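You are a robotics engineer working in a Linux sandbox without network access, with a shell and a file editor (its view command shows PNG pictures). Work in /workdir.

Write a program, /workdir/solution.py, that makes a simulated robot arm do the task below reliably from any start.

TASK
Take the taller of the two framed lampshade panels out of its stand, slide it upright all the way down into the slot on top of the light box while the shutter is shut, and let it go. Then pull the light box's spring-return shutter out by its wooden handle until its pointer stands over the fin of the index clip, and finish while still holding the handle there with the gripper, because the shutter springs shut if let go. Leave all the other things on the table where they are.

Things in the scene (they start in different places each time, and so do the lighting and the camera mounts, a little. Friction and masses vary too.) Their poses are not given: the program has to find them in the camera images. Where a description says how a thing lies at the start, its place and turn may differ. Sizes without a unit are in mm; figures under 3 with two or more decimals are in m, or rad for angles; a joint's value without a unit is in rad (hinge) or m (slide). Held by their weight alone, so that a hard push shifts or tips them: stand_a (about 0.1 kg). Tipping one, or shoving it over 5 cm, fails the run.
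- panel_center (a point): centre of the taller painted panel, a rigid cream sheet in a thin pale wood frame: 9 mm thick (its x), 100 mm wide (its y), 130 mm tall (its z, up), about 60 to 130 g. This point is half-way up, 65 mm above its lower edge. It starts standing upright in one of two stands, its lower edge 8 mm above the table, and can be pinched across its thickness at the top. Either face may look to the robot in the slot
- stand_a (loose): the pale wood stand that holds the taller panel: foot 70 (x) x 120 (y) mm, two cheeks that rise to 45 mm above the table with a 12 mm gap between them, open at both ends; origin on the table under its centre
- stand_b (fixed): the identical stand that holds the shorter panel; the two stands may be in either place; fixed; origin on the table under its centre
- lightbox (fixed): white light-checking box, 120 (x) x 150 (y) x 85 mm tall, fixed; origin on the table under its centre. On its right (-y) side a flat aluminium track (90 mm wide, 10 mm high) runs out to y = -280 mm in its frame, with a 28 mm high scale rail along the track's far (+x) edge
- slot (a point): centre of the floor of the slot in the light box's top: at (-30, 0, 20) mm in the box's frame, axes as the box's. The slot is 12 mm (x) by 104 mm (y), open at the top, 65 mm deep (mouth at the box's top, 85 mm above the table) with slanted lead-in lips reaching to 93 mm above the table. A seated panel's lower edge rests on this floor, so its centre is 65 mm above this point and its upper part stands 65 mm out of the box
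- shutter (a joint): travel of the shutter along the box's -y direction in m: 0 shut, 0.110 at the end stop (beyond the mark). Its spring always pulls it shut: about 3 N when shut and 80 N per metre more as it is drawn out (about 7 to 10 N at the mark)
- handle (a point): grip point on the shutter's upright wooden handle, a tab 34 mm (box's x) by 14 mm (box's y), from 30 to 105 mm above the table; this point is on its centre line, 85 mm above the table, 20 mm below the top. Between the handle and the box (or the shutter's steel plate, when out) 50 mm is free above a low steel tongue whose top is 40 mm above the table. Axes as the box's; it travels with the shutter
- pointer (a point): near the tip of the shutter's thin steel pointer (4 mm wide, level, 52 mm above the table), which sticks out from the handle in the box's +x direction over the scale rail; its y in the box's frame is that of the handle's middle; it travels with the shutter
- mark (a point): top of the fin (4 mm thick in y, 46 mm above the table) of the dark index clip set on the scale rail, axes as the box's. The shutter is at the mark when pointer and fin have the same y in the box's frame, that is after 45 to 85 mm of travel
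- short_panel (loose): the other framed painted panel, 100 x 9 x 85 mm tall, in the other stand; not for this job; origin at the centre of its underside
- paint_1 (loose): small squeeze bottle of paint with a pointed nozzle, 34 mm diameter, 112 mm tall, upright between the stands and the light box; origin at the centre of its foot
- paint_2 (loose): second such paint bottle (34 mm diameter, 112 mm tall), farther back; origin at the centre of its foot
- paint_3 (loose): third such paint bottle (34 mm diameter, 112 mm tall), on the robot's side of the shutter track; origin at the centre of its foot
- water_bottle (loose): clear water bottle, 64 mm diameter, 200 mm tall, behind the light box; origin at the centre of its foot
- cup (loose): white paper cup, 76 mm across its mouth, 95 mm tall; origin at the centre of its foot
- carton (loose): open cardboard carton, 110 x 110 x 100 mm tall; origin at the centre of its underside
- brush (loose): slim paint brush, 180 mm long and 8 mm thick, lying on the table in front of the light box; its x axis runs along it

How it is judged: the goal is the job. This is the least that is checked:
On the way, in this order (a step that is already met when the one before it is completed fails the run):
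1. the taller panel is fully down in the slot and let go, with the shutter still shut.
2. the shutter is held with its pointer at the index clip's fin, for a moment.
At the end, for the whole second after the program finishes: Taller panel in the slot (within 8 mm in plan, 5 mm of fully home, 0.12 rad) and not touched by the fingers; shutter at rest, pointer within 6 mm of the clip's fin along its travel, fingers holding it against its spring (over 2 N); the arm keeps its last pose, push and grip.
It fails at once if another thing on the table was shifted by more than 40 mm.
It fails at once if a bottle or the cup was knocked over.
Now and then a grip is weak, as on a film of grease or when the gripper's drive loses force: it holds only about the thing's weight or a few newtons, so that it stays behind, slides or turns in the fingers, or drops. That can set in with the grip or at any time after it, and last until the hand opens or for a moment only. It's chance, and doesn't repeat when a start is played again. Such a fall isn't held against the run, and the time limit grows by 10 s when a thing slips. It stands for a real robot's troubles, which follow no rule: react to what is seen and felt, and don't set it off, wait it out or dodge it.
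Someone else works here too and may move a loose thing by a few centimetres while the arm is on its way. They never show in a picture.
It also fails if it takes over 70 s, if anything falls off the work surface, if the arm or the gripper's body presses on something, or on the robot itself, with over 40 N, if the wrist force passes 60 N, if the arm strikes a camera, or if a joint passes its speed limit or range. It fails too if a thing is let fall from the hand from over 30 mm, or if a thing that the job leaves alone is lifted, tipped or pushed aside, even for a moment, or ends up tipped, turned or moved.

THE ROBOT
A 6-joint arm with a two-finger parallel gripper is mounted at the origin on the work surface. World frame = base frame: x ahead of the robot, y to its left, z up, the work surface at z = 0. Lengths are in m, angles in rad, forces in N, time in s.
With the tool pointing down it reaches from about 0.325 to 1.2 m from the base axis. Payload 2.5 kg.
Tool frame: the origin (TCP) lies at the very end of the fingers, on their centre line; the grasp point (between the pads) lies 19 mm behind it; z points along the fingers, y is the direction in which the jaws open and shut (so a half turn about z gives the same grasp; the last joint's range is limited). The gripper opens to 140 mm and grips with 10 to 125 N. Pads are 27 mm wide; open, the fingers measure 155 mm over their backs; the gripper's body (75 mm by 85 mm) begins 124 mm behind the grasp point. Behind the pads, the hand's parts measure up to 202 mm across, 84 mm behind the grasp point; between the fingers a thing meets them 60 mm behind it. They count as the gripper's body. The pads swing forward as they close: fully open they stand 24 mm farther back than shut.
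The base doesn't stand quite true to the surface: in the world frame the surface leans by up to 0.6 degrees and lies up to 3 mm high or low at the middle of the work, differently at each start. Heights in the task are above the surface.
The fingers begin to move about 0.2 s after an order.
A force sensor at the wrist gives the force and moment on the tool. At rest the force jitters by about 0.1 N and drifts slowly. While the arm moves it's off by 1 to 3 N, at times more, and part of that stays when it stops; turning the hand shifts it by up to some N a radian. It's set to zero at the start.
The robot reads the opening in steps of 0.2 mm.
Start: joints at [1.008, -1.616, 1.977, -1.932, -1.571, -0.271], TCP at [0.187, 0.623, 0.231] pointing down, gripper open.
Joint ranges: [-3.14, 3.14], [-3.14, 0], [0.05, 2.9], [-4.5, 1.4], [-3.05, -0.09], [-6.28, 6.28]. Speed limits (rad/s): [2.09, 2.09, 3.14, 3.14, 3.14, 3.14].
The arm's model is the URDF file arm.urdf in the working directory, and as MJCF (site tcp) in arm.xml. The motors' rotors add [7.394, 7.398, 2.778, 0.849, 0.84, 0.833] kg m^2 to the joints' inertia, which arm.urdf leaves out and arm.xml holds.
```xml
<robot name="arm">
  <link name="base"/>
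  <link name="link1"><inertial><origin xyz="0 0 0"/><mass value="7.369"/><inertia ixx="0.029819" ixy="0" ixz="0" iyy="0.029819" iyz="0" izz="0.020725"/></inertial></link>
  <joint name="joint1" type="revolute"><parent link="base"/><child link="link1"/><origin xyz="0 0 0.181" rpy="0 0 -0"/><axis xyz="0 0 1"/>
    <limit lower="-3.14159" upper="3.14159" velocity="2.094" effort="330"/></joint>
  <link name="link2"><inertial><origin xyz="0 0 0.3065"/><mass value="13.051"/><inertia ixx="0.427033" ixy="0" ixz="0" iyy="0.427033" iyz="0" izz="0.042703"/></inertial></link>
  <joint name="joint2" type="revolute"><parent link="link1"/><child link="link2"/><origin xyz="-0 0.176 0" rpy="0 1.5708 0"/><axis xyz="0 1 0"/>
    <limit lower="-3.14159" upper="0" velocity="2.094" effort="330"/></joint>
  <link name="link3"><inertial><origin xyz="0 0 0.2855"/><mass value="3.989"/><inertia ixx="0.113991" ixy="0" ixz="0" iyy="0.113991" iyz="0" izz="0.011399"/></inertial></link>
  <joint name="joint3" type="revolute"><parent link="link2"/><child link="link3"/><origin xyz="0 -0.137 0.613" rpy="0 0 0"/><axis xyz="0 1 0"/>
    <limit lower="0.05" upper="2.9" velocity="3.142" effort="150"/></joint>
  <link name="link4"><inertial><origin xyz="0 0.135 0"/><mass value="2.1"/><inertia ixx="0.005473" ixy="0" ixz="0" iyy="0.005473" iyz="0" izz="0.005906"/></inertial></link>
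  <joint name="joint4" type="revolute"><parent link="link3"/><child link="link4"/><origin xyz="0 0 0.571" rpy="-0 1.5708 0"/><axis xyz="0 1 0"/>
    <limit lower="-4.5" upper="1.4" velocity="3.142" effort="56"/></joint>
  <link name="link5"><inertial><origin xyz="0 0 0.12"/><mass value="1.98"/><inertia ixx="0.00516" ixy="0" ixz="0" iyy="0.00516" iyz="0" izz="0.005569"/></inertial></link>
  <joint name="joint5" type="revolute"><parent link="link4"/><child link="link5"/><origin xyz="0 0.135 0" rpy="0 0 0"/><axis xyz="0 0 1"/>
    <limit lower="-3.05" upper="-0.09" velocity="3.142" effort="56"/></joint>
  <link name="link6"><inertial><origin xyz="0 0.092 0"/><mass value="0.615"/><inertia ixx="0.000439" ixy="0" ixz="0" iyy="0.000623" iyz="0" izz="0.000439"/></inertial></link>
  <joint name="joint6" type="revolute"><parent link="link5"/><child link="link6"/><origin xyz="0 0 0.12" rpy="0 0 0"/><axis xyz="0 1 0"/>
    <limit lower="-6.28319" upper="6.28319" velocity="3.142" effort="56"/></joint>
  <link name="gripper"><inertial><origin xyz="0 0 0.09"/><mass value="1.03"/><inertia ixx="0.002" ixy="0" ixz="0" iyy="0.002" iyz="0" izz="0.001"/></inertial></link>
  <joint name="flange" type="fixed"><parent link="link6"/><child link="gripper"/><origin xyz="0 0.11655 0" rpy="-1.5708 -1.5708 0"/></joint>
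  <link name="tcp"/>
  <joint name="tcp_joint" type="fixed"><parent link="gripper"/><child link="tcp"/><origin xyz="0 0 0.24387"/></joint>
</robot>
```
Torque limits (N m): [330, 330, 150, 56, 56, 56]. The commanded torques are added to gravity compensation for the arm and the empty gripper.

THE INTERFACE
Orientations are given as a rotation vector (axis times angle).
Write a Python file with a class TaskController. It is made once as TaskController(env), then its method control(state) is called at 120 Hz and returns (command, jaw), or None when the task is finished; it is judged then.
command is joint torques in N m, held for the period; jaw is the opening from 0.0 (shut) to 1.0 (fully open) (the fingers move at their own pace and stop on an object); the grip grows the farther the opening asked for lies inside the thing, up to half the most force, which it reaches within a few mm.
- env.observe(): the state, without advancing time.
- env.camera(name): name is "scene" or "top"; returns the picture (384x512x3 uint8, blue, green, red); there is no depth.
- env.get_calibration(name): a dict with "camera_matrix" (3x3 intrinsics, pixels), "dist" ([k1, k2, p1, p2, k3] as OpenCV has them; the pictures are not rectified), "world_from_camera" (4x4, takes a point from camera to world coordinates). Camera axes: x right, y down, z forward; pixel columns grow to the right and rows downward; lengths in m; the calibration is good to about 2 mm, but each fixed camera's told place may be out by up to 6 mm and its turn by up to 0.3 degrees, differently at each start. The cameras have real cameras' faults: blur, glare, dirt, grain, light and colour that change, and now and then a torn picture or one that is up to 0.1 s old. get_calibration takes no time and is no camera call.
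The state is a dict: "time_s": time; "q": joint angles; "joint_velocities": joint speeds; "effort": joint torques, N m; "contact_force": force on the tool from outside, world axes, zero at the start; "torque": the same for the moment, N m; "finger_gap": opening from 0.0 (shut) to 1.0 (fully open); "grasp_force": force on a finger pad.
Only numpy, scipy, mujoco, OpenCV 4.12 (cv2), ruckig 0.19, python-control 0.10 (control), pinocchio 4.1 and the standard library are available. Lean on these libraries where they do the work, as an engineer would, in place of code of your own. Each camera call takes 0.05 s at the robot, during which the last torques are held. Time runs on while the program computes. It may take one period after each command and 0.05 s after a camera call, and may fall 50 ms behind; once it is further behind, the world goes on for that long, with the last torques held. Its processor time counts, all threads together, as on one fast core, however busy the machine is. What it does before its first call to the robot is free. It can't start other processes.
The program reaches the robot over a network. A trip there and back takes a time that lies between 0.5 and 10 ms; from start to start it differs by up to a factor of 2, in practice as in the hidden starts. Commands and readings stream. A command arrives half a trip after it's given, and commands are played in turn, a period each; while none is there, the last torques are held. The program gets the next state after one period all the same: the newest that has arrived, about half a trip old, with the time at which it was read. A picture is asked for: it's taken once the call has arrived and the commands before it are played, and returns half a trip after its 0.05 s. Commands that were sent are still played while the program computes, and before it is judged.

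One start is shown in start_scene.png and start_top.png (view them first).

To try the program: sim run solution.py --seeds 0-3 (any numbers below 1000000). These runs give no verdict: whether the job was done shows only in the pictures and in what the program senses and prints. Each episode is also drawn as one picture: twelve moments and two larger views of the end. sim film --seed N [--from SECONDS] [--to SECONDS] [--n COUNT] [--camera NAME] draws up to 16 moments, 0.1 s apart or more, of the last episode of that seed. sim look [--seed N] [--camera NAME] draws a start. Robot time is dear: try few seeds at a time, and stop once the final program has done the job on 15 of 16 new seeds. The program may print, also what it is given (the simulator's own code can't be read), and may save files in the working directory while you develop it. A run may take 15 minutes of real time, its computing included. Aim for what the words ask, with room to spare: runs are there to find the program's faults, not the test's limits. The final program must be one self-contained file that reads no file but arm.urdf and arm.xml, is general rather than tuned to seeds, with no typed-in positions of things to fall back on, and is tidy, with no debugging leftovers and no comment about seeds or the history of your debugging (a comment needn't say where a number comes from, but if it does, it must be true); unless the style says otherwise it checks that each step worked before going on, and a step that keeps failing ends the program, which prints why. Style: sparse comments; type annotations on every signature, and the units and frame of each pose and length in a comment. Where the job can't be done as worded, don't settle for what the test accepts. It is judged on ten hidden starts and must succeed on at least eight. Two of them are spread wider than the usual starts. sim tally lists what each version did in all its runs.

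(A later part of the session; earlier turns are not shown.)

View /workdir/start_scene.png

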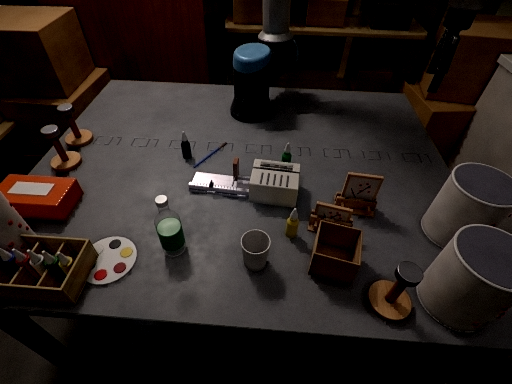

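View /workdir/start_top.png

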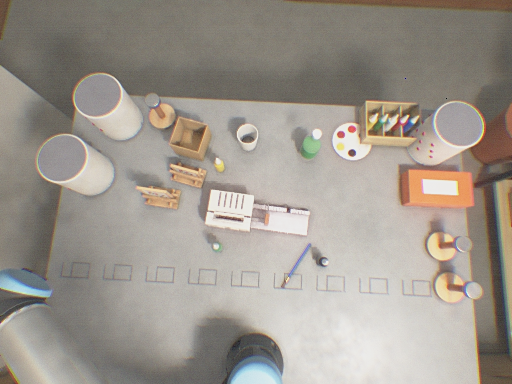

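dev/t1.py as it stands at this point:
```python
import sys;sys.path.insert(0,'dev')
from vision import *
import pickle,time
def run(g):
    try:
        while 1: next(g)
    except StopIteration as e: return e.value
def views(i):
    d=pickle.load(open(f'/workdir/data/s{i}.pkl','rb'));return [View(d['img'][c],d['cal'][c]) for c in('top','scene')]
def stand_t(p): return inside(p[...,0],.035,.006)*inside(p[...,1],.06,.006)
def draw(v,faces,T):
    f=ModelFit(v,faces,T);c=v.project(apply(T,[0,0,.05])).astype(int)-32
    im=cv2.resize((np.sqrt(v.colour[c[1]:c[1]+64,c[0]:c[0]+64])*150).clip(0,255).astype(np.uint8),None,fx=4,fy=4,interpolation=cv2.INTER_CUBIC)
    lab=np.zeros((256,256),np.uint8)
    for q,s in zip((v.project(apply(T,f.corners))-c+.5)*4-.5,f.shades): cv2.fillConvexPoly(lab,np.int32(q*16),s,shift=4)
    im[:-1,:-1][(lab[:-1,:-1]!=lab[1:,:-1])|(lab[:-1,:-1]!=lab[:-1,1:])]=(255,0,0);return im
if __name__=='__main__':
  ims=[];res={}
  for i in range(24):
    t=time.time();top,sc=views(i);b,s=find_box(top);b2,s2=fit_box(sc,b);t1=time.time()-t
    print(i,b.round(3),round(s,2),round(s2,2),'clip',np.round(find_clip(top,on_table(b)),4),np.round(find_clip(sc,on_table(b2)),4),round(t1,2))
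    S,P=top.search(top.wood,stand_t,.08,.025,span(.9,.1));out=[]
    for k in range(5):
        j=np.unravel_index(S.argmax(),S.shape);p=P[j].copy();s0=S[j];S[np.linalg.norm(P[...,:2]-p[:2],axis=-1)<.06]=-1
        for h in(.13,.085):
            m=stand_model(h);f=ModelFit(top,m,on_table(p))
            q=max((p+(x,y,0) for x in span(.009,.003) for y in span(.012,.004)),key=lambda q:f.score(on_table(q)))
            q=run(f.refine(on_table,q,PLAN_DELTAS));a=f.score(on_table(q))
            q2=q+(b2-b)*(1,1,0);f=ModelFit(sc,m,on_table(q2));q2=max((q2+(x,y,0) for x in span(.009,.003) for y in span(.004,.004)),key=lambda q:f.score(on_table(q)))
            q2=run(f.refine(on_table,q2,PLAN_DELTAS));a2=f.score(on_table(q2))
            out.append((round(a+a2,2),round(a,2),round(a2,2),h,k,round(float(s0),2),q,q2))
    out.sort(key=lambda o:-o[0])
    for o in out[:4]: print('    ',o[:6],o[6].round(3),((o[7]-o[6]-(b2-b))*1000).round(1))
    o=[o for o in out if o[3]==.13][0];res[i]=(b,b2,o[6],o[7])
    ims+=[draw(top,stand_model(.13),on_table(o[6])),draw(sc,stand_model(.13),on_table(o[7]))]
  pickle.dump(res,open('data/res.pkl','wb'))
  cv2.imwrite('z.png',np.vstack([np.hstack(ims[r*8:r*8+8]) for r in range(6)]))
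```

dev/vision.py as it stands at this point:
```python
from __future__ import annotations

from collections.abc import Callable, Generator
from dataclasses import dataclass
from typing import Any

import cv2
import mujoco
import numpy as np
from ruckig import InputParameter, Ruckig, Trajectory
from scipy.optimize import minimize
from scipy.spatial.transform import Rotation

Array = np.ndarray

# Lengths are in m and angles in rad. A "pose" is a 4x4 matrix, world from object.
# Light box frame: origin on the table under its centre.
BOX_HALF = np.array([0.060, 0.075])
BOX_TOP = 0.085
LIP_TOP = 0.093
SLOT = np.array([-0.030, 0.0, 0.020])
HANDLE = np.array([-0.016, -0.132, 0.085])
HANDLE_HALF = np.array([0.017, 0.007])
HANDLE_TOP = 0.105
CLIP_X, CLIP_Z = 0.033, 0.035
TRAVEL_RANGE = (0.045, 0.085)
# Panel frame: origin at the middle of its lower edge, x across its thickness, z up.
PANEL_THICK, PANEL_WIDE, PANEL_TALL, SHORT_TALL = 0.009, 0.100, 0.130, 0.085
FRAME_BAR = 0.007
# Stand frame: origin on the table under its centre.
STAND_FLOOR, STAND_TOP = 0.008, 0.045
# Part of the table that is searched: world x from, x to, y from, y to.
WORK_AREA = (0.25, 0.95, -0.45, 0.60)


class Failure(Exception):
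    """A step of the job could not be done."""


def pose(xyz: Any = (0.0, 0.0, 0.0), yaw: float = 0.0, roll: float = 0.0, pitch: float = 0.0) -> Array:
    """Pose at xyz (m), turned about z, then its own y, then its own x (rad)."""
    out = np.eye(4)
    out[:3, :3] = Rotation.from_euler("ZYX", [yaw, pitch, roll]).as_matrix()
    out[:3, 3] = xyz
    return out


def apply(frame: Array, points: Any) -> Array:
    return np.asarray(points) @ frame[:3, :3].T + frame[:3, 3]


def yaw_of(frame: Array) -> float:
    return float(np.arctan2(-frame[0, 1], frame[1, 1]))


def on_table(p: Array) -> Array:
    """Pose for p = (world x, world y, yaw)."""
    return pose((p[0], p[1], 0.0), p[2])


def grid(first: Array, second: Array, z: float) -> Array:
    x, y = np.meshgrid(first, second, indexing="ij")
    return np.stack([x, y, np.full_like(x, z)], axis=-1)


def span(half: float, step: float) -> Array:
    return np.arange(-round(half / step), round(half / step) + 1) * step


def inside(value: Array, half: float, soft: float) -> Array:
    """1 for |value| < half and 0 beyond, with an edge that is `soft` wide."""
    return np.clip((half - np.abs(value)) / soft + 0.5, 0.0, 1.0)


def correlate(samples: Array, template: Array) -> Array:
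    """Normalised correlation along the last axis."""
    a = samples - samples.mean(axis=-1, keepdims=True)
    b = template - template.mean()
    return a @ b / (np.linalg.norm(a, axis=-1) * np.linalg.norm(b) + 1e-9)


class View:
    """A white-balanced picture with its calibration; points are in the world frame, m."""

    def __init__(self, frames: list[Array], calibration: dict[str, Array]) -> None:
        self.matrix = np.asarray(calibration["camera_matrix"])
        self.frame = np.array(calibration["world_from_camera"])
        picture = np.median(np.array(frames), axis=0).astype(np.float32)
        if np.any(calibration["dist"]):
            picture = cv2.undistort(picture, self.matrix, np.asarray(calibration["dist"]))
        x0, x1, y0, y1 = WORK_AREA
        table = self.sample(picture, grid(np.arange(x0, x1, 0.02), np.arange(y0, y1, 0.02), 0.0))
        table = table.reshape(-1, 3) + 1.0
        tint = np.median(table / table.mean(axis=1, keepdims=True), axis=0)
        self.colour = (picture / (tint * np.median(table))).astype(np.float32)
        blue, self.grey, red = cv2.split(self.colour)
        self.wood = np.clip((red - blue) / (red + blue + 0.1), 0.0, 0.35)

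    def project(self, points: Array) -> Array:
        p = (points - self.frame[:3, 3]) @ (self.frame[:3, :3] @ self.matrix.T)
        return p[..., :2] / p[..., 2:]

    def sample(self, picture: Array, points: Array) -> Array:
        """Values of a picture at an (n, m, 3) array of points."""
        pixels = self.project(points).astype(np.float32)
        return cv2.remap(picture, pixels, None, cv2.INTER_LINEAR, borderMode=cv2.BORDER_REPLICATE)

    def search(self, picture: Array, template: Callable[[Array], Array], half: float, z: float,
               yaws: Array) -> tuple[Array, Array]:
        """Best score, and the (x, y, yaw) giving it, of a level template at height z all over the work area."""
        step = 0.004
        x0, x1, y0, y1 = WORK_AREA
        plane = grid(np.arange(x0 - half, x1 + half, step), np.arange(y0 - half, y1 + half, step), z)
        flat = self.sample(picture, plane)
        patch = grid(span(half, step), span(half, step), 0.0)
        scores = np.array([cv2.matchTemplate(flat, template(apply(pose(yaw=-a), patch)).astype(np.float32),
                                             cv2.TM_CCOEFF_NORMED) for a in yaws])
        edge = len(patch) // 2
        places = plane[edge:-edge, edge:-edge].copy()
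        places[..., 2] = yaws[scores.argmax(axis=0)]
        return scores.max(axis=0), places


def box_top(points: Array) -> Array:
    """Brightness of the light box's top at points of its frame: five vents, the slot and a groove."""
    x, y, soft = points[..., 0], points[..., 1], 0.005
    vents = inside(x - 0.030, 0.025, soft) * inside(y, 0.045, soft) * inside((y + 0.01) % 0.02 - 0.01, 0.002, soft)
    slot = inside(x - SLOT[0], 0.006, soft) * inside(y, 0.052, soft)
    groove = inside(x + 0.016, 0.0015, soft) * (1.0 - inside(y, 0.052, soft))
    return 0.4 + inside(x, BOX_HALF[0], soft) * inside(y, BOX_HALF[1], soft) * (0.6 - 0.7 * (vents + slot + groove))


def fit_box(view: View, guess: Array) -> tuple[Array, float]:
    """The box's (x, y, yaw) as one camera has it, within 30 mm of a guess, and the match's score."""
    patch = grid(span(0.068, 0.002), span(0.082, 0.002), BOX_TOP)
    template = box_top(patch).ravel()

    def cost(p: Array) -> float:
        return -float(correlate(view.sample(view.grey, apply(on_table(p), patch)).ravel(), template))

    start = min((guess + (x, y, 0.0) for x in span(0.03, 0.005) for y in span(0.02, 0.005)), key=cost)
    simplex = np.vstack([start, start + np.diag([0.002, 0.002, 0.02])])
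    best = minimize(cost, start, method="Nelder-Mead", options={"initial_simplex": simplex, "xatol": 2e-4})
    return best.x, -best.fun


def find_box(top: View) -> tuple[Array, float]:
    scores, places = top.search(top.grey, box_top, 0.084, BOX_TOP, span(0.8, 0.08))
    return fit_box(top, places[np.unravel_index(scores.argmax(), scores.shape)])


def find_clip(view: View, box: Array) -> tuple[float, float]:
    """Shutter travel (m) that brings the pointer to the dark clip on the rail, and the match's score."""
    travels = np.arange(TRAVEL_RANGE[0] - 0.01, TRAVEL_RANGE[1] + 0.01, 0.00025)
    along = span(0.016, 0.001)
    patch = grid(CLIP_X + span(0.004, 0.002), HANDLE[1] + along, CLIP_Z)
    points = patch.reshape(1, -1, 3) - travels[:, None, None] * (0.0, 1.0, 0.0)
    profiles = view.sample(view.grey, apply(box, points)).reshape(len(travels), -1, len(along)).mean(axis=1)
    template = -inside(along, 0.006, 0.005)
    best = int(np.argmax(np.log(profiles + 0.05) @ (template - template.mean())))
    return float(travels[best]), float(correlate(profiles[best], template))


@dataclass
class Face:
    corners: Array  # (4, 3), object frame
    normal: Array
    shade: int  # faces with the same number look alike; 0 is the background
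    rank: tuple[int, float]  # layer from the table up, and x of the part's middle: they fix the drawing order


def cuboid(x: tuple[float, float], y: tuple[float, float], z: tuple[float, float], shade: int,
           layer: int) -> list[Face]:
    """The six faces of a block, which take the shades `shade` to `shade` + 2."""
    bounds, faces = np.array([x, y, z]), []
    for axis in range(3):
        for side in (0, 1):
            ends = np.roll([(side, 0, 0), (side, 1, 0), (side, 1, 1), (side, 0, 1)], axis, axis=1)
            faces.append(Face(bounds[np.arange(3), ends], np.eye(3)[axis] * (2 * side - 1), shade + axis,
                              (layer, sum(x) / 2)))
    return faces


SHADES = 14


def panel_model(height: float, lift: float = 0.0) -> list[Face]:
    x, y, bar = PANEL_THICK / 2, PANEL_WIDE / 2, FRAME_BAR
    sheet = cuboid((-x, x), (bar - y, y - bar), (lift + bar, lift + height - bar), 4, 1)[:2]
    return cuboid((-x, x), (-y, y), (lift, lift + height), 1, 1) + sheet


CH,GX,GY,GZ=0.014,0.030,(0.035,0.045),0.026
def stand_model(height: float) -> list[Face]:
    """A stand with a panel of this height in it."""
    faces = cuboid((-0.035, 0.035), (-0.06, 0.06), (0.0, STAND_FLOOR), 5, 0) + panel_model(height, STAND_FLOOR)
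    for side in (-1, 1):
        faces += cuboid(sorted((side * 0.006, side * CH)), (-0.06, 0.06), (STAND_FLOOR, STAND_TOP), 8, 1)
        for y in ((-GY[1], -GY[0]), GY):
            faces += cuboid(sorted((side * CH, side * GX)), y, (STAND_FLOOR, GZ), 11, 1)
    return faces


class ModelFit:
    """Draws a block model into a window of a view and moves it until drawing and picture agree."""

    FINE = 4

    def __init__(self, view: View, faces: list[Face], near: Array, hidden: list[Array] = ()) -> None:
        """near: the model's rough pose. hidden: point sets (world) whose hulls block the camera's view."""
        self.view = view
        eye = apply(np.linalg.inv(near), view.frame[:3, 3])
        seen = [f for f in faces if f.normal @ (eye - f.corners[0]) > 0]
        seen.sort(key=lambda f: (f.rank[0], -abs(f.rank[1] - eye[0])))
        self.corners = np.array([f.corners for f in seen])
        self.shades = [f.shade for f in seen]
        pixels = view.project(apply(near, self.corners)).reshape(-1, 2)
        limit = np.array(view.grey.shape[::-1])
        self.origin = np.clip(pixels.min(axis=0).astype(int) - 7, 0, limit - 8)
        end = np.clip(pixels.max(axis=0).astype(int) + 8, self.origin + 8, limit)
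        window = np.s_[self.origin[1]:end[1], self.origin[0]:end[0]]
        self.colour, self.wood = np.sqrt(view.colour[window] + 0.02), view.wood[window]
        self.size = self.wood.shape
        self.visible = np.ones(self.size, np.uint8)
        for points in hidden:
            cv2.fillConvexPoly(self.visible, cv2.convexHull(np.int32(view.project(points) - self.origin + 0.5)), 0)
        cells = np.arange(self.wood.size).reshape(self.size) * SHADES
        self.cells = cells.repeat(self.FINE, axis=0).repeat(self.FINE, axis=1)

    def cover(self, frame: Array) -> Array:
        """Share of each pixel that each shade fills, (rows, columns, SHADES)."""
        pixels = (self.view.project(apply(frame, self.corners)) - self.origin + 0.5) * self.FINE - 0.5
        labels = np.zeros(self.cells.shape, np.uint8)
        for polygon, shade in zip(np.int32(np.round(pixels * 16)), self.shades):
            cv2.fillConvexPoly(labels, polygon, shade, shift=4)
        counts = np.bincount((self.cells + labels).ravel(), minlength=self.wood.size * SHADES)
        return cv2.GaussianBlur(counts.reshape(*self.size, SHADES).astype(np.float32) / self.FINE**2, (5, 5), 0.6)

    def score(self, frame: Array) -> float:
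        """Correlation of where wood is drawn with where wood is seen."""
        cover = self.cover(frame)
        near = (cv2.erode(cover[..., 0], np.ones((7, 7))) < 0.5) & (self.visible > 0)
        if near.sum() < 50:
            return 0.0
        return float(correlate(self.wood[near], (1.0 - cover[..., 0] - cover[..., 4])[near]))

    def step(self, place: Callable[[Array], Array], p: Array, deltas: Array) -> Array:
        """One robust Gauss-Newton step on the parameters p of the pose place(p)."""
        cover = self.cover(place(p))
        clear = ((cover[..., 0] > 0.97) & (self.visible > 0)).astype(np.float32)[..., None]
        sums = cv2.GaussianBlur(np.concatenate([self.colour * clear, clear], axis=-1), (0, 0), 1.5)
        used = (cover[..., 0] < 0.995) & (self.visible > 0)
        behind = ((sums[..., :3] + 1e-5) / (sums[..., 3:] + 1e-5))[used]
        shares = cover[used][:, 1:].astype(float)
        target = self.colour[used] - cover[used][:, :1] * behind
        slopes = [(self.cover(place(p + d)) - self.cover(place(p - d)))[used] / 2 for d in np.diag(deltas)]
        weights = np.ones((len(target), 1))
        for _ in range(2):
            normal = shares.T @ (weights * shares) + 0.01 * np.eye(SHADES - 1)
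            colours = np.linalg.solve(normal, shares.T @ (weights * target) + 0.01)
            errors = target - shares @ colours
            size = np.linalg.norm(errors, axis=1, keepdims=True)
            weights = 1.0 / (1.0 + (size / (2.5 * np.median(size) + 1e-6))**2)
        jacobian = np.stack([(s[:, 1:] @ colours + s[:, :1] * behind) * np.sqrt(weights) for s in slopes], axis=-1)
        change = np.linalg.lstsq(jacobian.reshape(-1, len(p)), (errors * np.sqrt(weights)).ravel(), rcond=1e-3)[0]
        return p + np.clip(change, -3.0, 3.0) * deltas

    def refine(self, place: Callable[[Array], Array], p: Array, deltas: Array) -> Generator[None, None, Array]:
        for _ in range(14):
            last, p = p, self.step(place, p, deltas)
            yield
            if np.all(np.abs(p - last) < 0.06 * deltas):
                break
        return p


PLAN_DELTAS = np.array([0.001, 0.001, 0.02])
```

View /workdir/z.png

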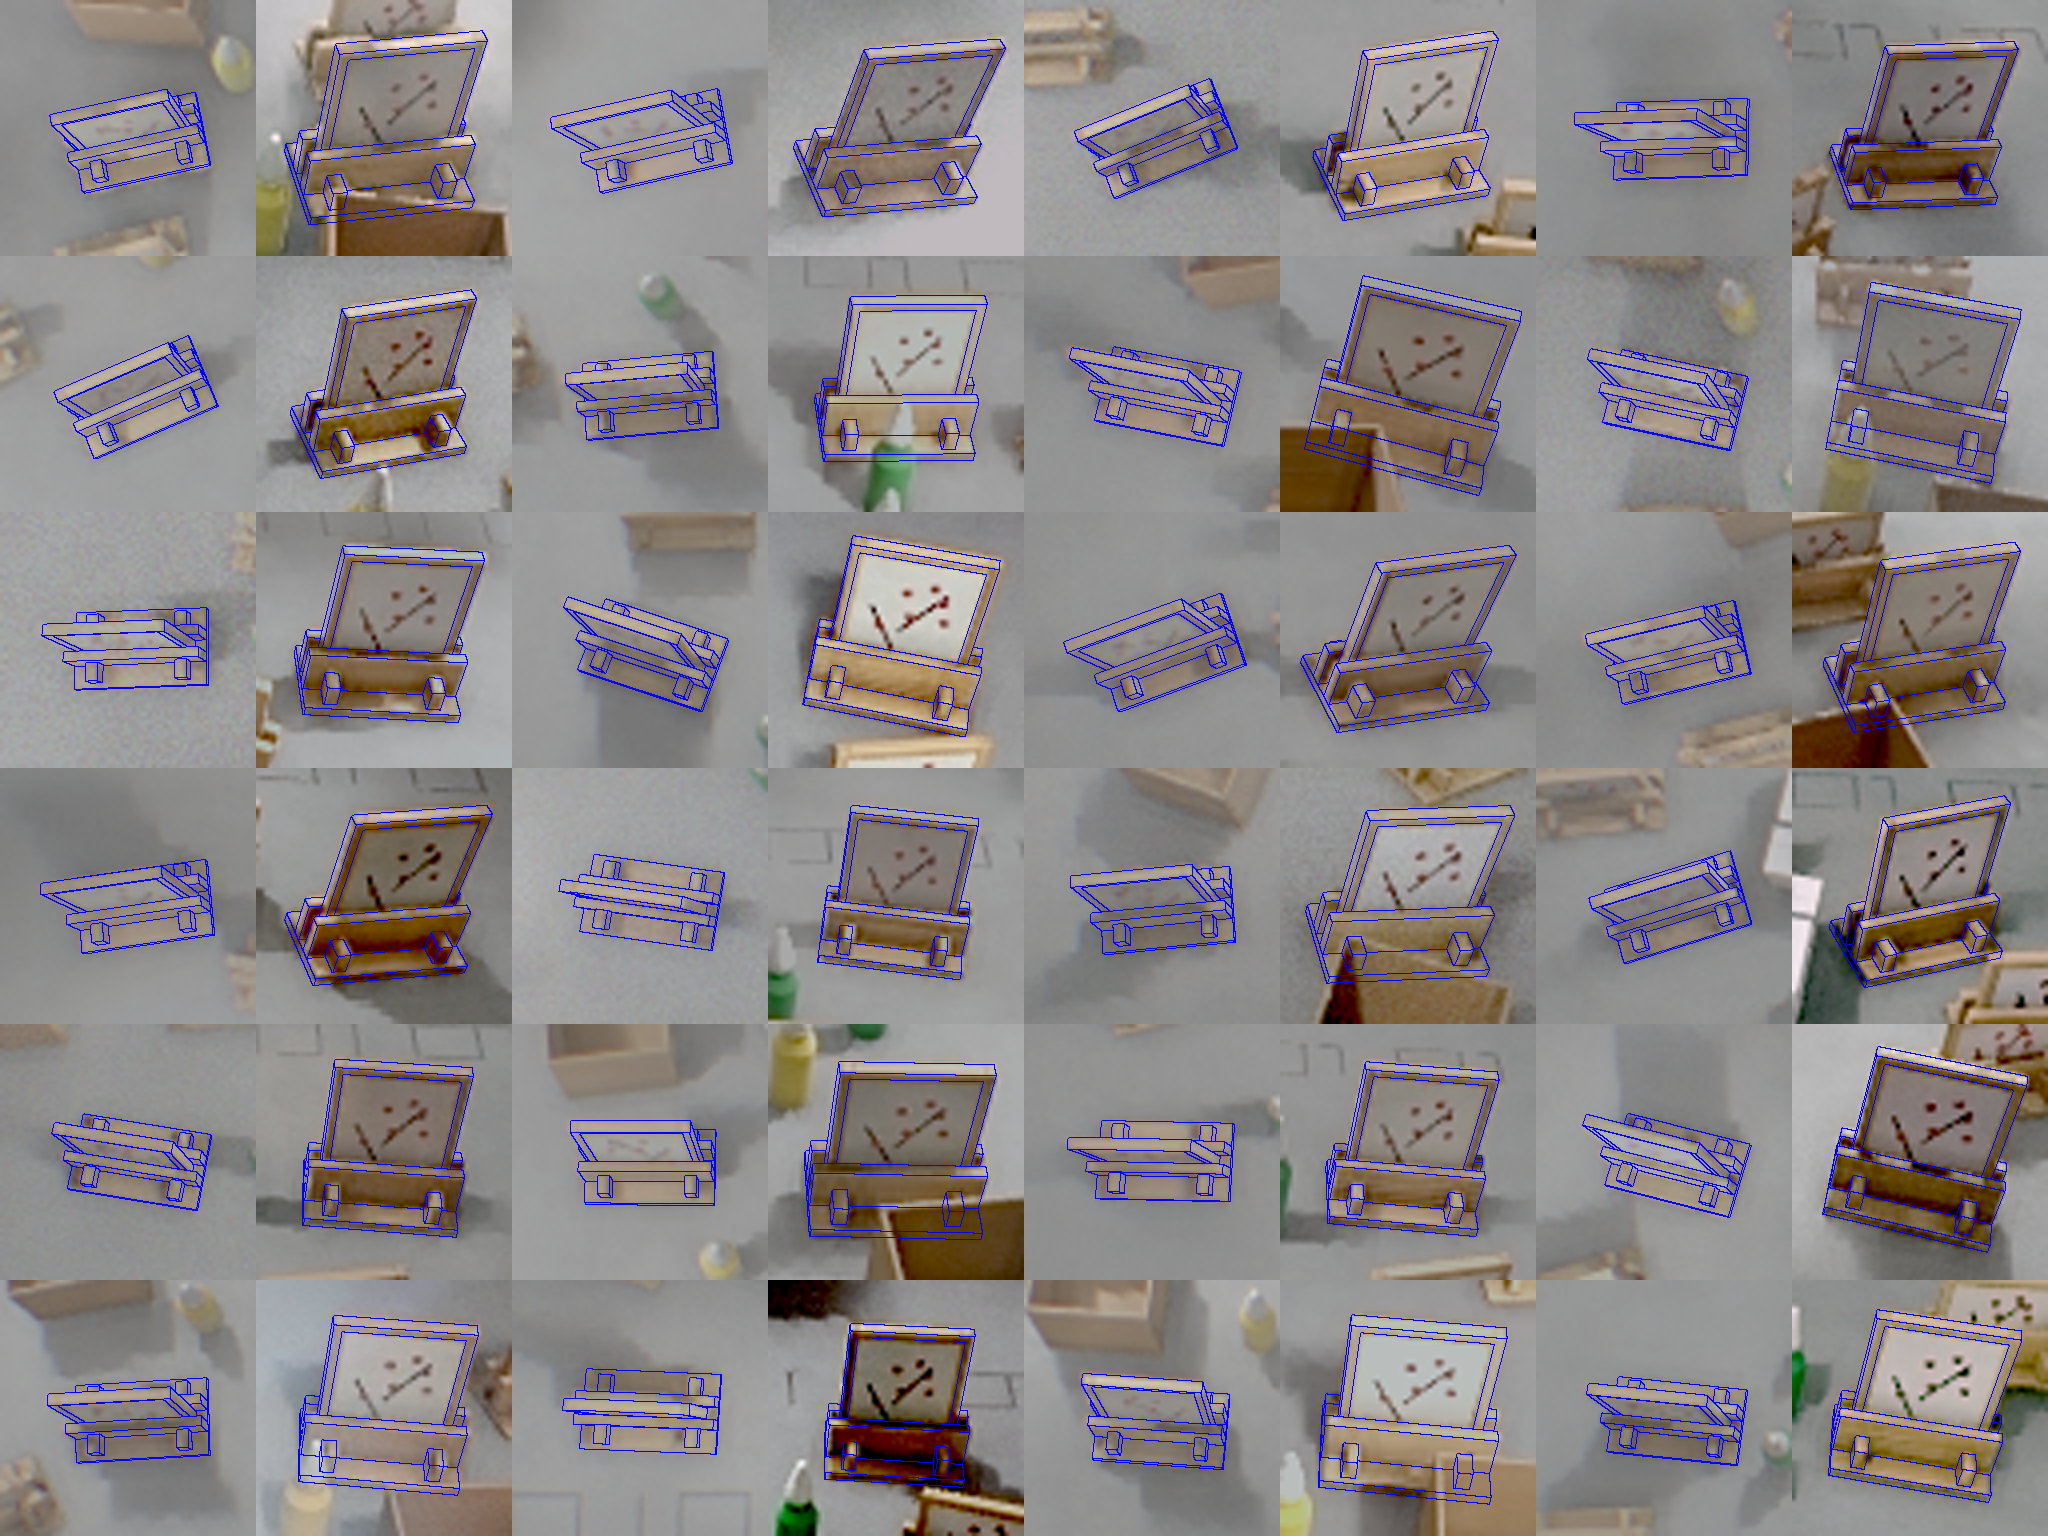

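```bash
cd /workdir; cat > dev/t2.py <<'E'
import sys;sys.path.insert(0,'dev')
from t1 import *
res=pickle.load(open('data/res.pkl','rb'));ims=[]
for i in range(24):
  for v,p in zip(views(i),res[i][2:]):
    c=v.project(apply(on_table(p),[0,0,.05])).astype(int)-32
    b,g,r=cv2.split(v.colour[c[1]:c[1]+64,c[0]:c[0]+64]);w=(r-b)/(r+b+.05);s=np.percentile(w,95)
    im=cv2.resize((w/s*255).clip(0,255).astype(np.uint8),None,fx=3,fy=3,interpolation=cv2.INTER_NEAREST);cv2.putText(im,'%.2f'%s,(2,14),0,.5,255);ims.append(im)
cv2.imwrite('z.png',np.vstack([np.hstack(ims[r*8:r*8+8]) for r in range(6)]))
m=mujoco.MjModel.from_xml_path('arm.xml');d=mujoco.MjData(m);d.qpos[:]=[1.008, -1.616, 1.977, -1.932, -1.571, -0.271];mujoco.mj_forward(m,d);print(d.site_xmat.reshape(3,3).round(3),d.xpos.round(3))
E
python dev/t2.py
```

View /workdir/z.png

```text
[[ 0.288  0.958  0.   ]
 [ 0.958 -0.288  0.   ]
 [ 0.     0.    -1.   ]] [[ 0.     0.     0.   ]
 [ 0.     0.     0.181]
 [-0.149  0.094  0.181]
 [-0.048 -0.003  0.793]
 [ 0.237  0.449  0.592]
 [ 0.123  0.521  0.592]
 [ 0.187  0.623  0.592]
 [ 0.187  0.623  0.475]]
```

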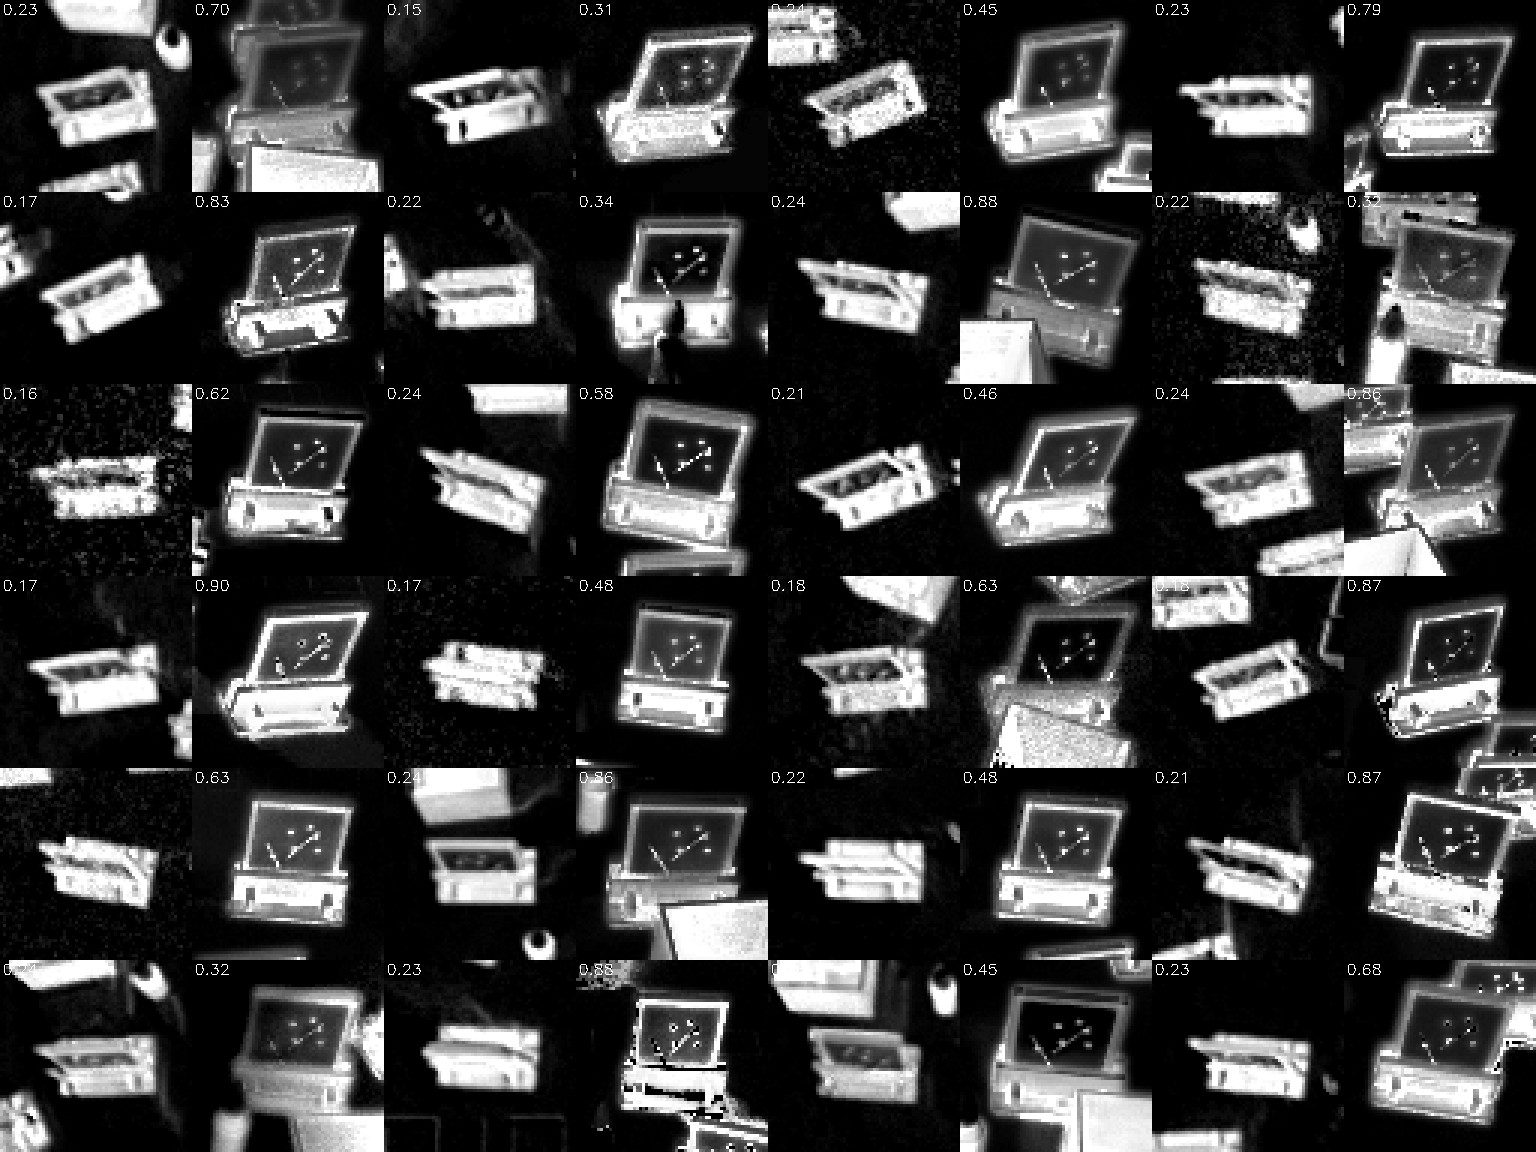

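```bash
cd /workdir; python - <<'E'
s=open('dev/vision.py').read()
s=s.replace("0.0, 0.35)","0.0, 0.55)")
s=s.replace("CH,GX,GY,GZ=0.014,0.030,(0.035,0.045),0.026\n","").replace("side * CH","side * 0.014").replace("side * GX","side * 0.030").replace("((-GY[1], -GY[0]), GY)","((-0.045, -0.035), (0.035, 0.045))").replace("GZ)","0.026)")
s=s.replace("from ruckig import InputParameter, Ruckig, Trajectory\n","")
a=s.index("    def score(");b=s.index("    def step(")
s=s[:a]+'''    def expected(self, frame: Array) -> tuple[Array, Array]:
        """How wood-coloured each pixel should be, and the mask of the pixels on or next to the model."""
        cover = self.cover(frame)
        near = (cv2.erode(cover[..., 0], np.ones((7, 7))) < 0.5) & (self.visible > 0)
        return 1.0 - cover[..., 0] - 0.65 * cover[..., SHEET], near

    def score(self, frame: Array) -> float:
        wood, near = self.expected(frame)
        return float(correlate(self.wood[near], wood[near])) if near.sum() > 50 else 0.0

    def best_of(self, place: Callable[[Array], Array], options: list[Array]) -> Steps:
        scores = []
        for p in options:
            scores.append(self.score(place(p)))
            if len(scores) % 5 == 0:
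                yield
        return options[int(np.argmax(scores))]

'''+s[b:]
s=s.replace("-> Generator[None, None, Array]","-> Steps").replace("Array = np.ndarray\n","Array = np.ndarray\nSteps = Generator[None, None, Any]  # yields once per control period\n")
s=s.replace("SHADES = 14","SHADES, SHEET = 14, 4").replace("- bar), 4, 1)","- bar), SHEET, 1)")
s+='''

def stand_foot(points: Array) -> Array:
    return inside(points[..., 0], 0.035, 0.006) * inside(points[..., 1], 0.060, 0.006)


def fit_stand(view: View, height: float, guess: Array, reach: float, hidden: list[Array] = ()) -> Steps:
    """(x, y, yaw) and score of a stand holding a panel of this height, within reach (m) of a guess."""
    fit = ModelFit(view, stand_model(height), on_table(guess), hidden)
    p = guess
    for axis in np.eye(3)[:2]:
        p = yield from fit.best_of(on_table, [p + s * axis for s in span(reach, 0.003)])
    p = yield from fit.refine(on_table, p, PLAN_DELTAS)
    return p, fit.score(on_table(p))


@dataclass
class Sighting:
    """The taller panel's stand, as (x, y, yaw) in each camera."""
    top: Array
    scene: Array
    scene_score: float


def find_stand(top: View, scene: View) -> Steps:
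    """Sighting of the stand with the taller panel, or None."""
    scores, places = top.search(top.wood, stand_foot, 0.08, 0.025, span(0.9, 0.1))
    found = []
    while len(found) < 4 and scores.max() > 0.5:
        guess = places[np.unravel_index(scores.argmax(), scores.shape)]
        scores[np.linalg.norm(places[..., :2] - guess[:2], axis=-1) < 0.06] = 0.0
        fits = []
        for height in (PANEL_TALL, SHORT_TALL):
            p_top, top_score = yield from fit_stand(top, height, guess, 0.009)
            p_scene, scene_score = p_top, 0.0
            if top_score > 0.45:
                p_scene, scene_score = yield from fit_stand(scene, height, p_top, 0.006)
            fits.append((top_score + scene_score, Sighting(p_top, p_scene, scene_score)))
        found.append(fits)
    pairs = [(a[0], b[1]) for a in found for b in found if a is not b]
    if not pairs:
        return None
    (score, sighting), _ = max(pairs, key=lambda pair: pair[0][0] + pair[1][0])
    return sighting if score > 1.2 else None
'''
open('dev/vision.py','w').write(s)
E
cat > dev/motion.py <<'E'


PERIOD = 1 / 120
MAX_GAP = 0.140
FINGER_THICK, PAD_WIDE = 0.0075, 0.027
GRASP_BEHIND_TCP = 0.019
# Hand frame: origin at the TCP, x the way the jaws move, z from the fingertips to the wrist.
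HAND_FROM_TOOL = np.array([[0.0, 1.0, 0.0], [1.0, 0.0, 0.0], [0.0, 0.0, -1.0]])
TORQUE_LIMITS = np.array([330.0, 330.0, 150.0, 56.0, 56.0, 56.0])
JOINT_FRICTION = np.zeros(6)
UP = np.array([0.0, 0.0, 1.0])


def shifted(frame: Array, offset: Any) -> Array:
    """The pose moved by an offset in world axes, m."""
    return pose(offset) @ frame


def at_height(frame: Array, z: float) -> Array:
    return shifted(frame, (z - frame[2, 3]) * UP)


def twist(start: Array, end: Array) -> Array:
    """Translation (m) and rotation vector (rad) from one pose to another, world axes."""
    turn = Rotation.from_matrix(end[:3, :3] @ start[:3, :3].T).as_rotvec()
    return np.concatenate([end[:3, 3] - start[:3, 3], turn])


class Arm:
    """Computed-torque servo that makes the hand follow `target`, and the motions built on it."""

    BANDWIDTH = 22.0  # rad/s

    def __init__(self) -> None:
        self.model = mujoco.MjModel.from_xml_path("arm.xml")
        self.model.opt.gravity[:] = 0.0
        self.data = mujoco.MjData(self.model)
        self.opening = MAX_GAP
        self.integral = np.zeros(6)
        self.force, self.moment = np.zeros(3), np.zeros(3)  # smoothed, world axes
        self.state: dict[str, Any] = {}

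    def start(self, state: dict[str, Any]) -> None:
        self.q_ref, self.v_ref = np.array(state["q"]), np.zeros(6)
        self.target = self.kinematics(self.q_ref)[0]
        self.sense(state)

    def kinematics(self, q: Array) -> tuple[Array, Array]:
        """Hand pose in the world and its Jacobian."""
        self.data.qpos[:] = q
        mujoco.mj_kinematics(self.model, self.data)
        mujoco.mj_comPos(self.model, self.data)
        jacobian, hand = np.zeros((6, 6)), np.eye(4)
        mujoco.mj_jacSite(self.model, self.data, jacobian[:3], jacobian[3:], 0)
        hand[:3, :3] = self.data.site_xmat[0].reshape(3, 3) @ HAND_FROM_TOOL
        hand[:3, 3] = self.data.site_xpos[0]
        return hand, jacobian

    def sense(self, state: dict[str, Any]) -> None:
        self.state = state
        self.time = float(state["time_s"])
        self.gap = float(state["finger_gap"]) * MAX_GAP
        self.hand = self.kinematics(state["q"])[0]
        self.force = self.force + 0.4 * (state["contact_force"] - self.force)
        self.moment = self.moment + 0.4 * (state["torque"] - self.moment)

    def command(self) -> tuple[Array, float]:
        hand, jacobian = self.kinematics(self.q_ref)
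        step = np.linalg.solve(jacobian.T @ jacobian + 1e-6 * np.eye(6), jacobian.T @ twist(hand, self.target))
        v_ref = step / PERIOD / max(1.0, np.abs(step).max() / PERIOD / 1.7)
        a_ref = np.clip((v_ref - self.v_ref) / PERIOD, -12.0, 12.0)
        error = self.q_ref - self.v_ref * PERIOD - self.state["q"]
        w = self.BANDWIDTH
        self.integral = np.clip(self.integral + 0.2 * w**3 * error * PERIOD, -2.0, 2.0)
        self.data.qvel[:] = v_ref
        self.data.qacc[:] = a_ref + w**2 * error + 1.7 * w * (self.v_ref - self.state["joint_velocities"]) + self.integral
        self.model.opt.disableflags |= mujoco.mjtDisableBit.mjDSBL_CONSTRAINT
        mujoco.mj_inverse(self.model, self.data)
        torque = self.data.qfrc_inverse + JOINT_FRICTION * np.tanh(v_ref / 0.01)
        self.q_ref, self.v_ref = self.q_ref + v_ref * PERIOD, v_ref
        return np.clip(torque, -TORQUE_LIMITS, TORQUE_LIMITS), self.opening / MAX_GAP

    def wait(self, seconds: float) -> Steps:
        for _ in range(round(seconds / PERIOD)):
            yield

    def move(self, goal: Array, speed: float = 0.5, limit: float = 25.0,
             stop: Callable[[], bool] | None = None) -> Steps:
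        """Straight minimum-jerk move (peak speed in m/s). False if a force over limit (N) or stop() ended it."""
        start, rest = self.target, self.force
        path = twist(start, goal)
        length, angle = np.linalg.norm(path[:3]), np.linalg.norm(path[3:])
        seconds = max(1.875 * length / speed, np.sqrt(5.8 * length / 1.8), 1.875 * angle / 1.8,
                      np.sqrt(5.8 * angle / 6.0), 0.15)
        count, done, rate = round(seconds / PERIOD), 0.0, 1.0
        while done < count and rate > 0.0:
            if rate < 1.0 or np.linalg.norm(self.force - rest) > limit or (stop and stop()):
                rate -= 1.0 / (2.0 + 12.0 * np.abs(self.v_ref).max())
            done = min(count, done + max(rate, 0.0))
            u = done / count
            s = u**3 * (10.0 - 15.0 * u + 6.0 * u**2)
            self.target = shifted(start, s * path[:3])
            self.target[:3, :3] = Rotation.from_rotvec(s * path[3:]).as_matrix() @ start[:3, :3]
            yield
        return rate == 1.0

    def feel(self, direction: Array, distance: float, speed: float, limit: float, yielding: bool = False) -> Steps:
        """Creep along a world direction until it is resisted with limit (N); True on contact."""
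        rest, gone, now = self.force, 0.0, 0.0
        while gone < distance:
            load = self.force - rest
            resistance = -load @ direction
            if resistance > limit:
                return True
            now = min(speed, now + 0.5 * PERIOD)
            gone += now * PERIOD
            velocity = now * direction
            if yielding:
                side = load + resistance * direction
                velocity = velocity + 0.002 * side * max(0.0, 1.0 - 2.5 / (np.linalg.norm(side) + 1e-9))
            self.target = shifted(self.target, velocity * PERIOD)
            yield
        return False

    def jaws(self, opening: float) -> Steps:
        """Order an opening (m) and wait until the fingers rest."""
        self.opening = opening
        yield from self.wait(0.3)
        for _ in range(25):
            before = self.gap
            yield from self.wait(0.1)
            if abs(self.gap - before) < 0.0003:
                return

    def outline(self) -> list[Array]:
        """World point sets whose hulls hold the fingers and the rest of the hand."""
        half, sets = self.gap / 2, []
        blocks = [((half, half + 0.012), 0.018, (-0.004, 0.07)), ((-half - 0.012, -half), 0.018, (-0.004, 0.07)),
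                  ((-half - 0.05, half + 0.05), 0.024, (0.07, 0.15)), ((-0.06, 0.06), 0.05, (0.14, 0.3))]
        for xs, y, zs in blocks:
            sets.append(apply(self.hand, [(x, side * y, z) for x in xs for side in (-1, 1) for z in zs]))
        return sets
E
cat > dev/task.py <<'E'


CLEAR_HEIGHT = 0.135  # above the table: over the paint bottles
GRIP_DEPTH = 0.042  # of the fingertips below the panel's top edge


class TaskController:
    def __init__(self, env: Any) -> None:
        self.env = env
        self.arm = Arm()
        self.calibration = {name: dict(env.get_calibration(name)) for name in ("top", "scene")}
        self.steps: Steps | None = None

    def control(self, state: dict[str, Any]) -> tuple[Array, float] | None:
        if self.steps is None:
            self.arm.start(state)
            self.steps = self.job()
        self.arm.sense(state)
        try:
            next(self.steps)
        except StopIteration:
            return None
        except Failure as why:
            self.say(f"giving up: {why}")
            return None
        return self.arm.command()

    def say(self, text: str) -> None:
        print(f"{self.arm.time:5.1f} s  {text}")

    def look(self, name: str, count: int = 3) -> Steps:
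        frames = []
        for _ in range(count):
            frames.append(self.env.camera(name))
            yield from self.arm.wait(0.025)
        return View(frames, self.calibration[name])

    def job(self) -> Steps:
        self.home = self.arm.target
        self.arm.opening = 0.0
        yield from self.survey()
        yield from self.touch_box()
        yield from self.take_panel()
        yield from self.insert_panel()
        yield from self.pull_shutter()

    def survey(self) -> Steps:
        top = yield from self.look("top", 5)
        scene = yield from self.look("scene", 5)
        p_top, score = find_box(top)
        p_scene, _ = fit_box(scene, p_top)
        self.travel, clip_score = find_clip(top, on_table(p_top))
        mean = 0.6 * p_top + 0.4 * p_scene
        self.box = on_table(mean)
        for name, view, p in (("top", top, p_top), ("scene", scene, p_scene)):
            view.frame = shifted(view.frame, (*(mean - p)[:2], 0.0))
            self.calibration[name]["world_from_camera"] = view.frame
        self.stand = yield from find_stand(top, scene)
        self.say(f"box {p_top} {p_scene} travel {self.travel} {clip_score} {self.stand}")

    def touch(self, start: Array, direction: Array) -> Steps:
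        arm = self.arm
        if not (yield from arm.move(start, 0.25, 10.0)):
            raise Failure("blocked")
        yield from arm.wait(0.1)
        if not (yield from arm.feel(direction, 0.04, 0.016, 4.0)):
            raise Failure("no touch")
        point = arm.hand[:3, 3]
        yield from arm.move(shifted(arm.target, -0.005 * direction))
        return point

    def touch_box(self) -> Steps:
        arm, seen = self.arm, self.box
        axes = seen[:3, :3].T

        def hand(x: float, y: float, z: float) -> Array:
            return self.box @ pose((x, y, z), -np.pi / 2)

        def correct(point: Array, axis: int, expected: float) -> None:
            self.box = shifted(self.box, axes[axis] * (axes[axis] @ (point - self.box[:3, 3]) - expected))

        yield from arm.move(hand(0.025, -0.04, 0.19), 0.8)
        correct((yield from self.touch(hand(0.025, -0.04, BOX_TOP + 0.014), -UP)), 2, BOX_TOP)
        yield from arm.move(hand(0.025, -0.098, BOX_TOP + 0.008))
        correct((yield from self.touch(hand(0.025, -0.098, BOX_TOP - 0.010), axes[1])), 1, -BOX_HALF[1] - FINGER_THICK)
        face = HANDLE[0] + HANDLE_HALF[0] + PAD_WIDE / 2
        correct((yield from self.touch(hand(face + 0.014, HANDLE[1], HANDLE_TOP - 0.012), -axes[0])), 0, face)
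        self.shift = self.box[:3, 3] - seen[:3, 3]
        self.say(f"shift {self.shift*1000}")
        arm.opening = 0.05
        yield from arm.move(at_height(arm.target, 0.19))

    def take_panel(self) -> Steps:
        arm = self.arm
        stand = shifted(on_table(self.stand.top), self.shift)
        grip = stand @ pose((0, 0, STAND_FLOOR + PANEL_TALL - GRIP_DEPTH))
        yield from arm.move(shifted(grip, (GRIP_DEPTH + 0.035) * UP), 0.7)
        for k in range(2):
            scene = yield from self.look("scene")
            p, s = yield from fit_stand(scene, PANEL_TALL, self.stand.scene, 0.0, [h - self.shift for h in arm.outline()])
            self.say(f"relook {(p - self.stand.scene)*1000} {s} {self.stand.scene_score}")
            if np.linalg.norm((p - self.stand.scene)[:2]) > 0.004:
                raise Failure("moved")
            if k == 0:
                yield from arm.move(grip, 0.2, 8.0)
        yield from arm.jaws(0.0)
        self.say(f"gap {arm.gap} {arm.state['grasp_force']}")
        yield from arm.move(shifted(grip, CLEAR_HEIGHT * UP), 0.3)

    def insert_panel(self) -> Steps:
        arm = self.arm
        held = pose((0, 0, GRIP_DEPTH - PANEL_TALL))
        slot = self.box @ pose(SLOT)
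        yield from arm.move(at_height(slot @ np.linalg.inv(held), arm.target[2, 3]), 0.5)
        yield from arm.move(self.box @ pose((SLOT[0], 0, LIP_TOP + 0.015)) @ np.linalg.inv(held), 0.5)
        yield from arm.wait(0.15)
        scene = yield from self.look("scene")
        scene.frame = shifted(scene.frame, self.shift)
        hand = arm.hand
        fit = ModelFit(scene, panel_model(PANEL_TALL), hand @ held, arm.outline())
        place = lambda p: hand @ held @ pose((0, p[0], p[1]), roll=p[2])
        p = yield from fit.refine(place, np.zeros(3), PLAN_DELTAS)
        self.say(f"in hand {p*1000} {fit.score(place(p))} gap {arm.gap}")
        held = held @ pose((0, p[0], p[1]), roll=p[2])
        yield from arm.move(self.box @ pose((SLOT[0], 0, LIP_TOP + 0.004)) @ np.linalg.inv(held), 0.5)
        hit = yield from arm.feel(-UP, 0.09, 0.04, 7.0, True)
        self.say(f"hit {hit} {apply(np.linalg.inv(slot), (arm.hand @ held)[:3, 3])*1000} {arm.force} {arm.moment}")
        if (arm.hand @ held)[2, 3] > slot[2, 3] + 0.01:
            raise Failure("stuck")
        yield from arm.jaws(0.036)
        yield from arm.move(at_height(arm.target, 0.18))

    def pull_shutter(self) -> Steps:
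        arm = self.arm
        grip = self.box @ pose(HANDLE - GRASP_BEHIND_TCP * UP, -np.pi / 2)
        yield from arm.move(at_height(grip, 0.18))
        yield from arm.move(grip, 0.2, 10.0)
        yield from arm.jaws(0.0)
        self.say(f"gap {arm.gap} {arm.force}")
        yield from arm.move(grip @ pose((self.travel, 0, 0)), 0.1)
        yield from arm.wait(0.7)
        self.say(f"gap {arm.gap} {arm.force} {twist(arm.hand, arm.target)*1000}")
E
cat > dev/wrap.py <<'E'


import pickle, time
_Base = TaskController
class _Env:
    def __init__(s, env, o): s.e=env; s.o=o
    def get_calibration(s, n): return s.e.get_calibration(n)
    def observe(s): return s.e.observe()
    def camera(s, n):
        im=s.e.camera(n); s.o.pics.append((s.o.arm.time,n,im,s.o.arm.hand,s.o.arm.gap)); return im
class TaskController(_Base):
    def __init__(s, env):
        s.pics=[]; s.log=[]; s.real=env; s.text=[]; np.set_printoptions(precision=3,suppress=True)
        super().__init__(_Env(env,s))
    def say(s,t): s.text.append((s.arm.time,t)); super().say(t)
    def control(s, st):
        r=super().control(st); a=s.arm
        if r is not None: s.log.append(np.r_[st['time_s'],st['q'],st['joint_velocities'],a.q_ref,a.v_ref,r[0],st['contact_force'],st['torque'],a.gap,st['grasp_force'],a.opening,a.hand[:3,3],a.target[:3,3]])
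        else:
            end={n:[s.real.camera(n) for _ in range(3)] for n in('scene','top')}
            key='%05d'%(abs(s.real.get_calibration('top')['world_from_camera'][0,3])*1e5)
            print('log',key)
            pickle.dump(dict(log=np.array(s.log),pics=s.pics,end=end,text=s.text,cal0={n:s.real.get_calibration(n) for n in end},vars={k:v for k,v in vars(s).items() if isinstance(v,(np.ndarray,float)) or k=='calibration'}),open(f'/workdir/data/r{key}.pkl','wb'))
        return r
E
cat > dev/build.sh <<'E'
cd /workdir; cat dev/vision.py dev/motion.py dev/task.py > solution.py; cat solution.py dev/wrap.py > devrun.py
E
sh dev/build.sh; sim run devrun.py --seeds 1 --film
```

```text
seed 1: stopped at 0.80 s: the force at the wrist passed 60 N (0.8 s)
  peaks (forces smoothed over 0.04 s; joint_speed as a share of its limit): {'wrist_N': 60.68, 'joint_speed': 1.02}
seed 1 drawn, picture: /workdir/pics/film_25_1.png
1 run
```

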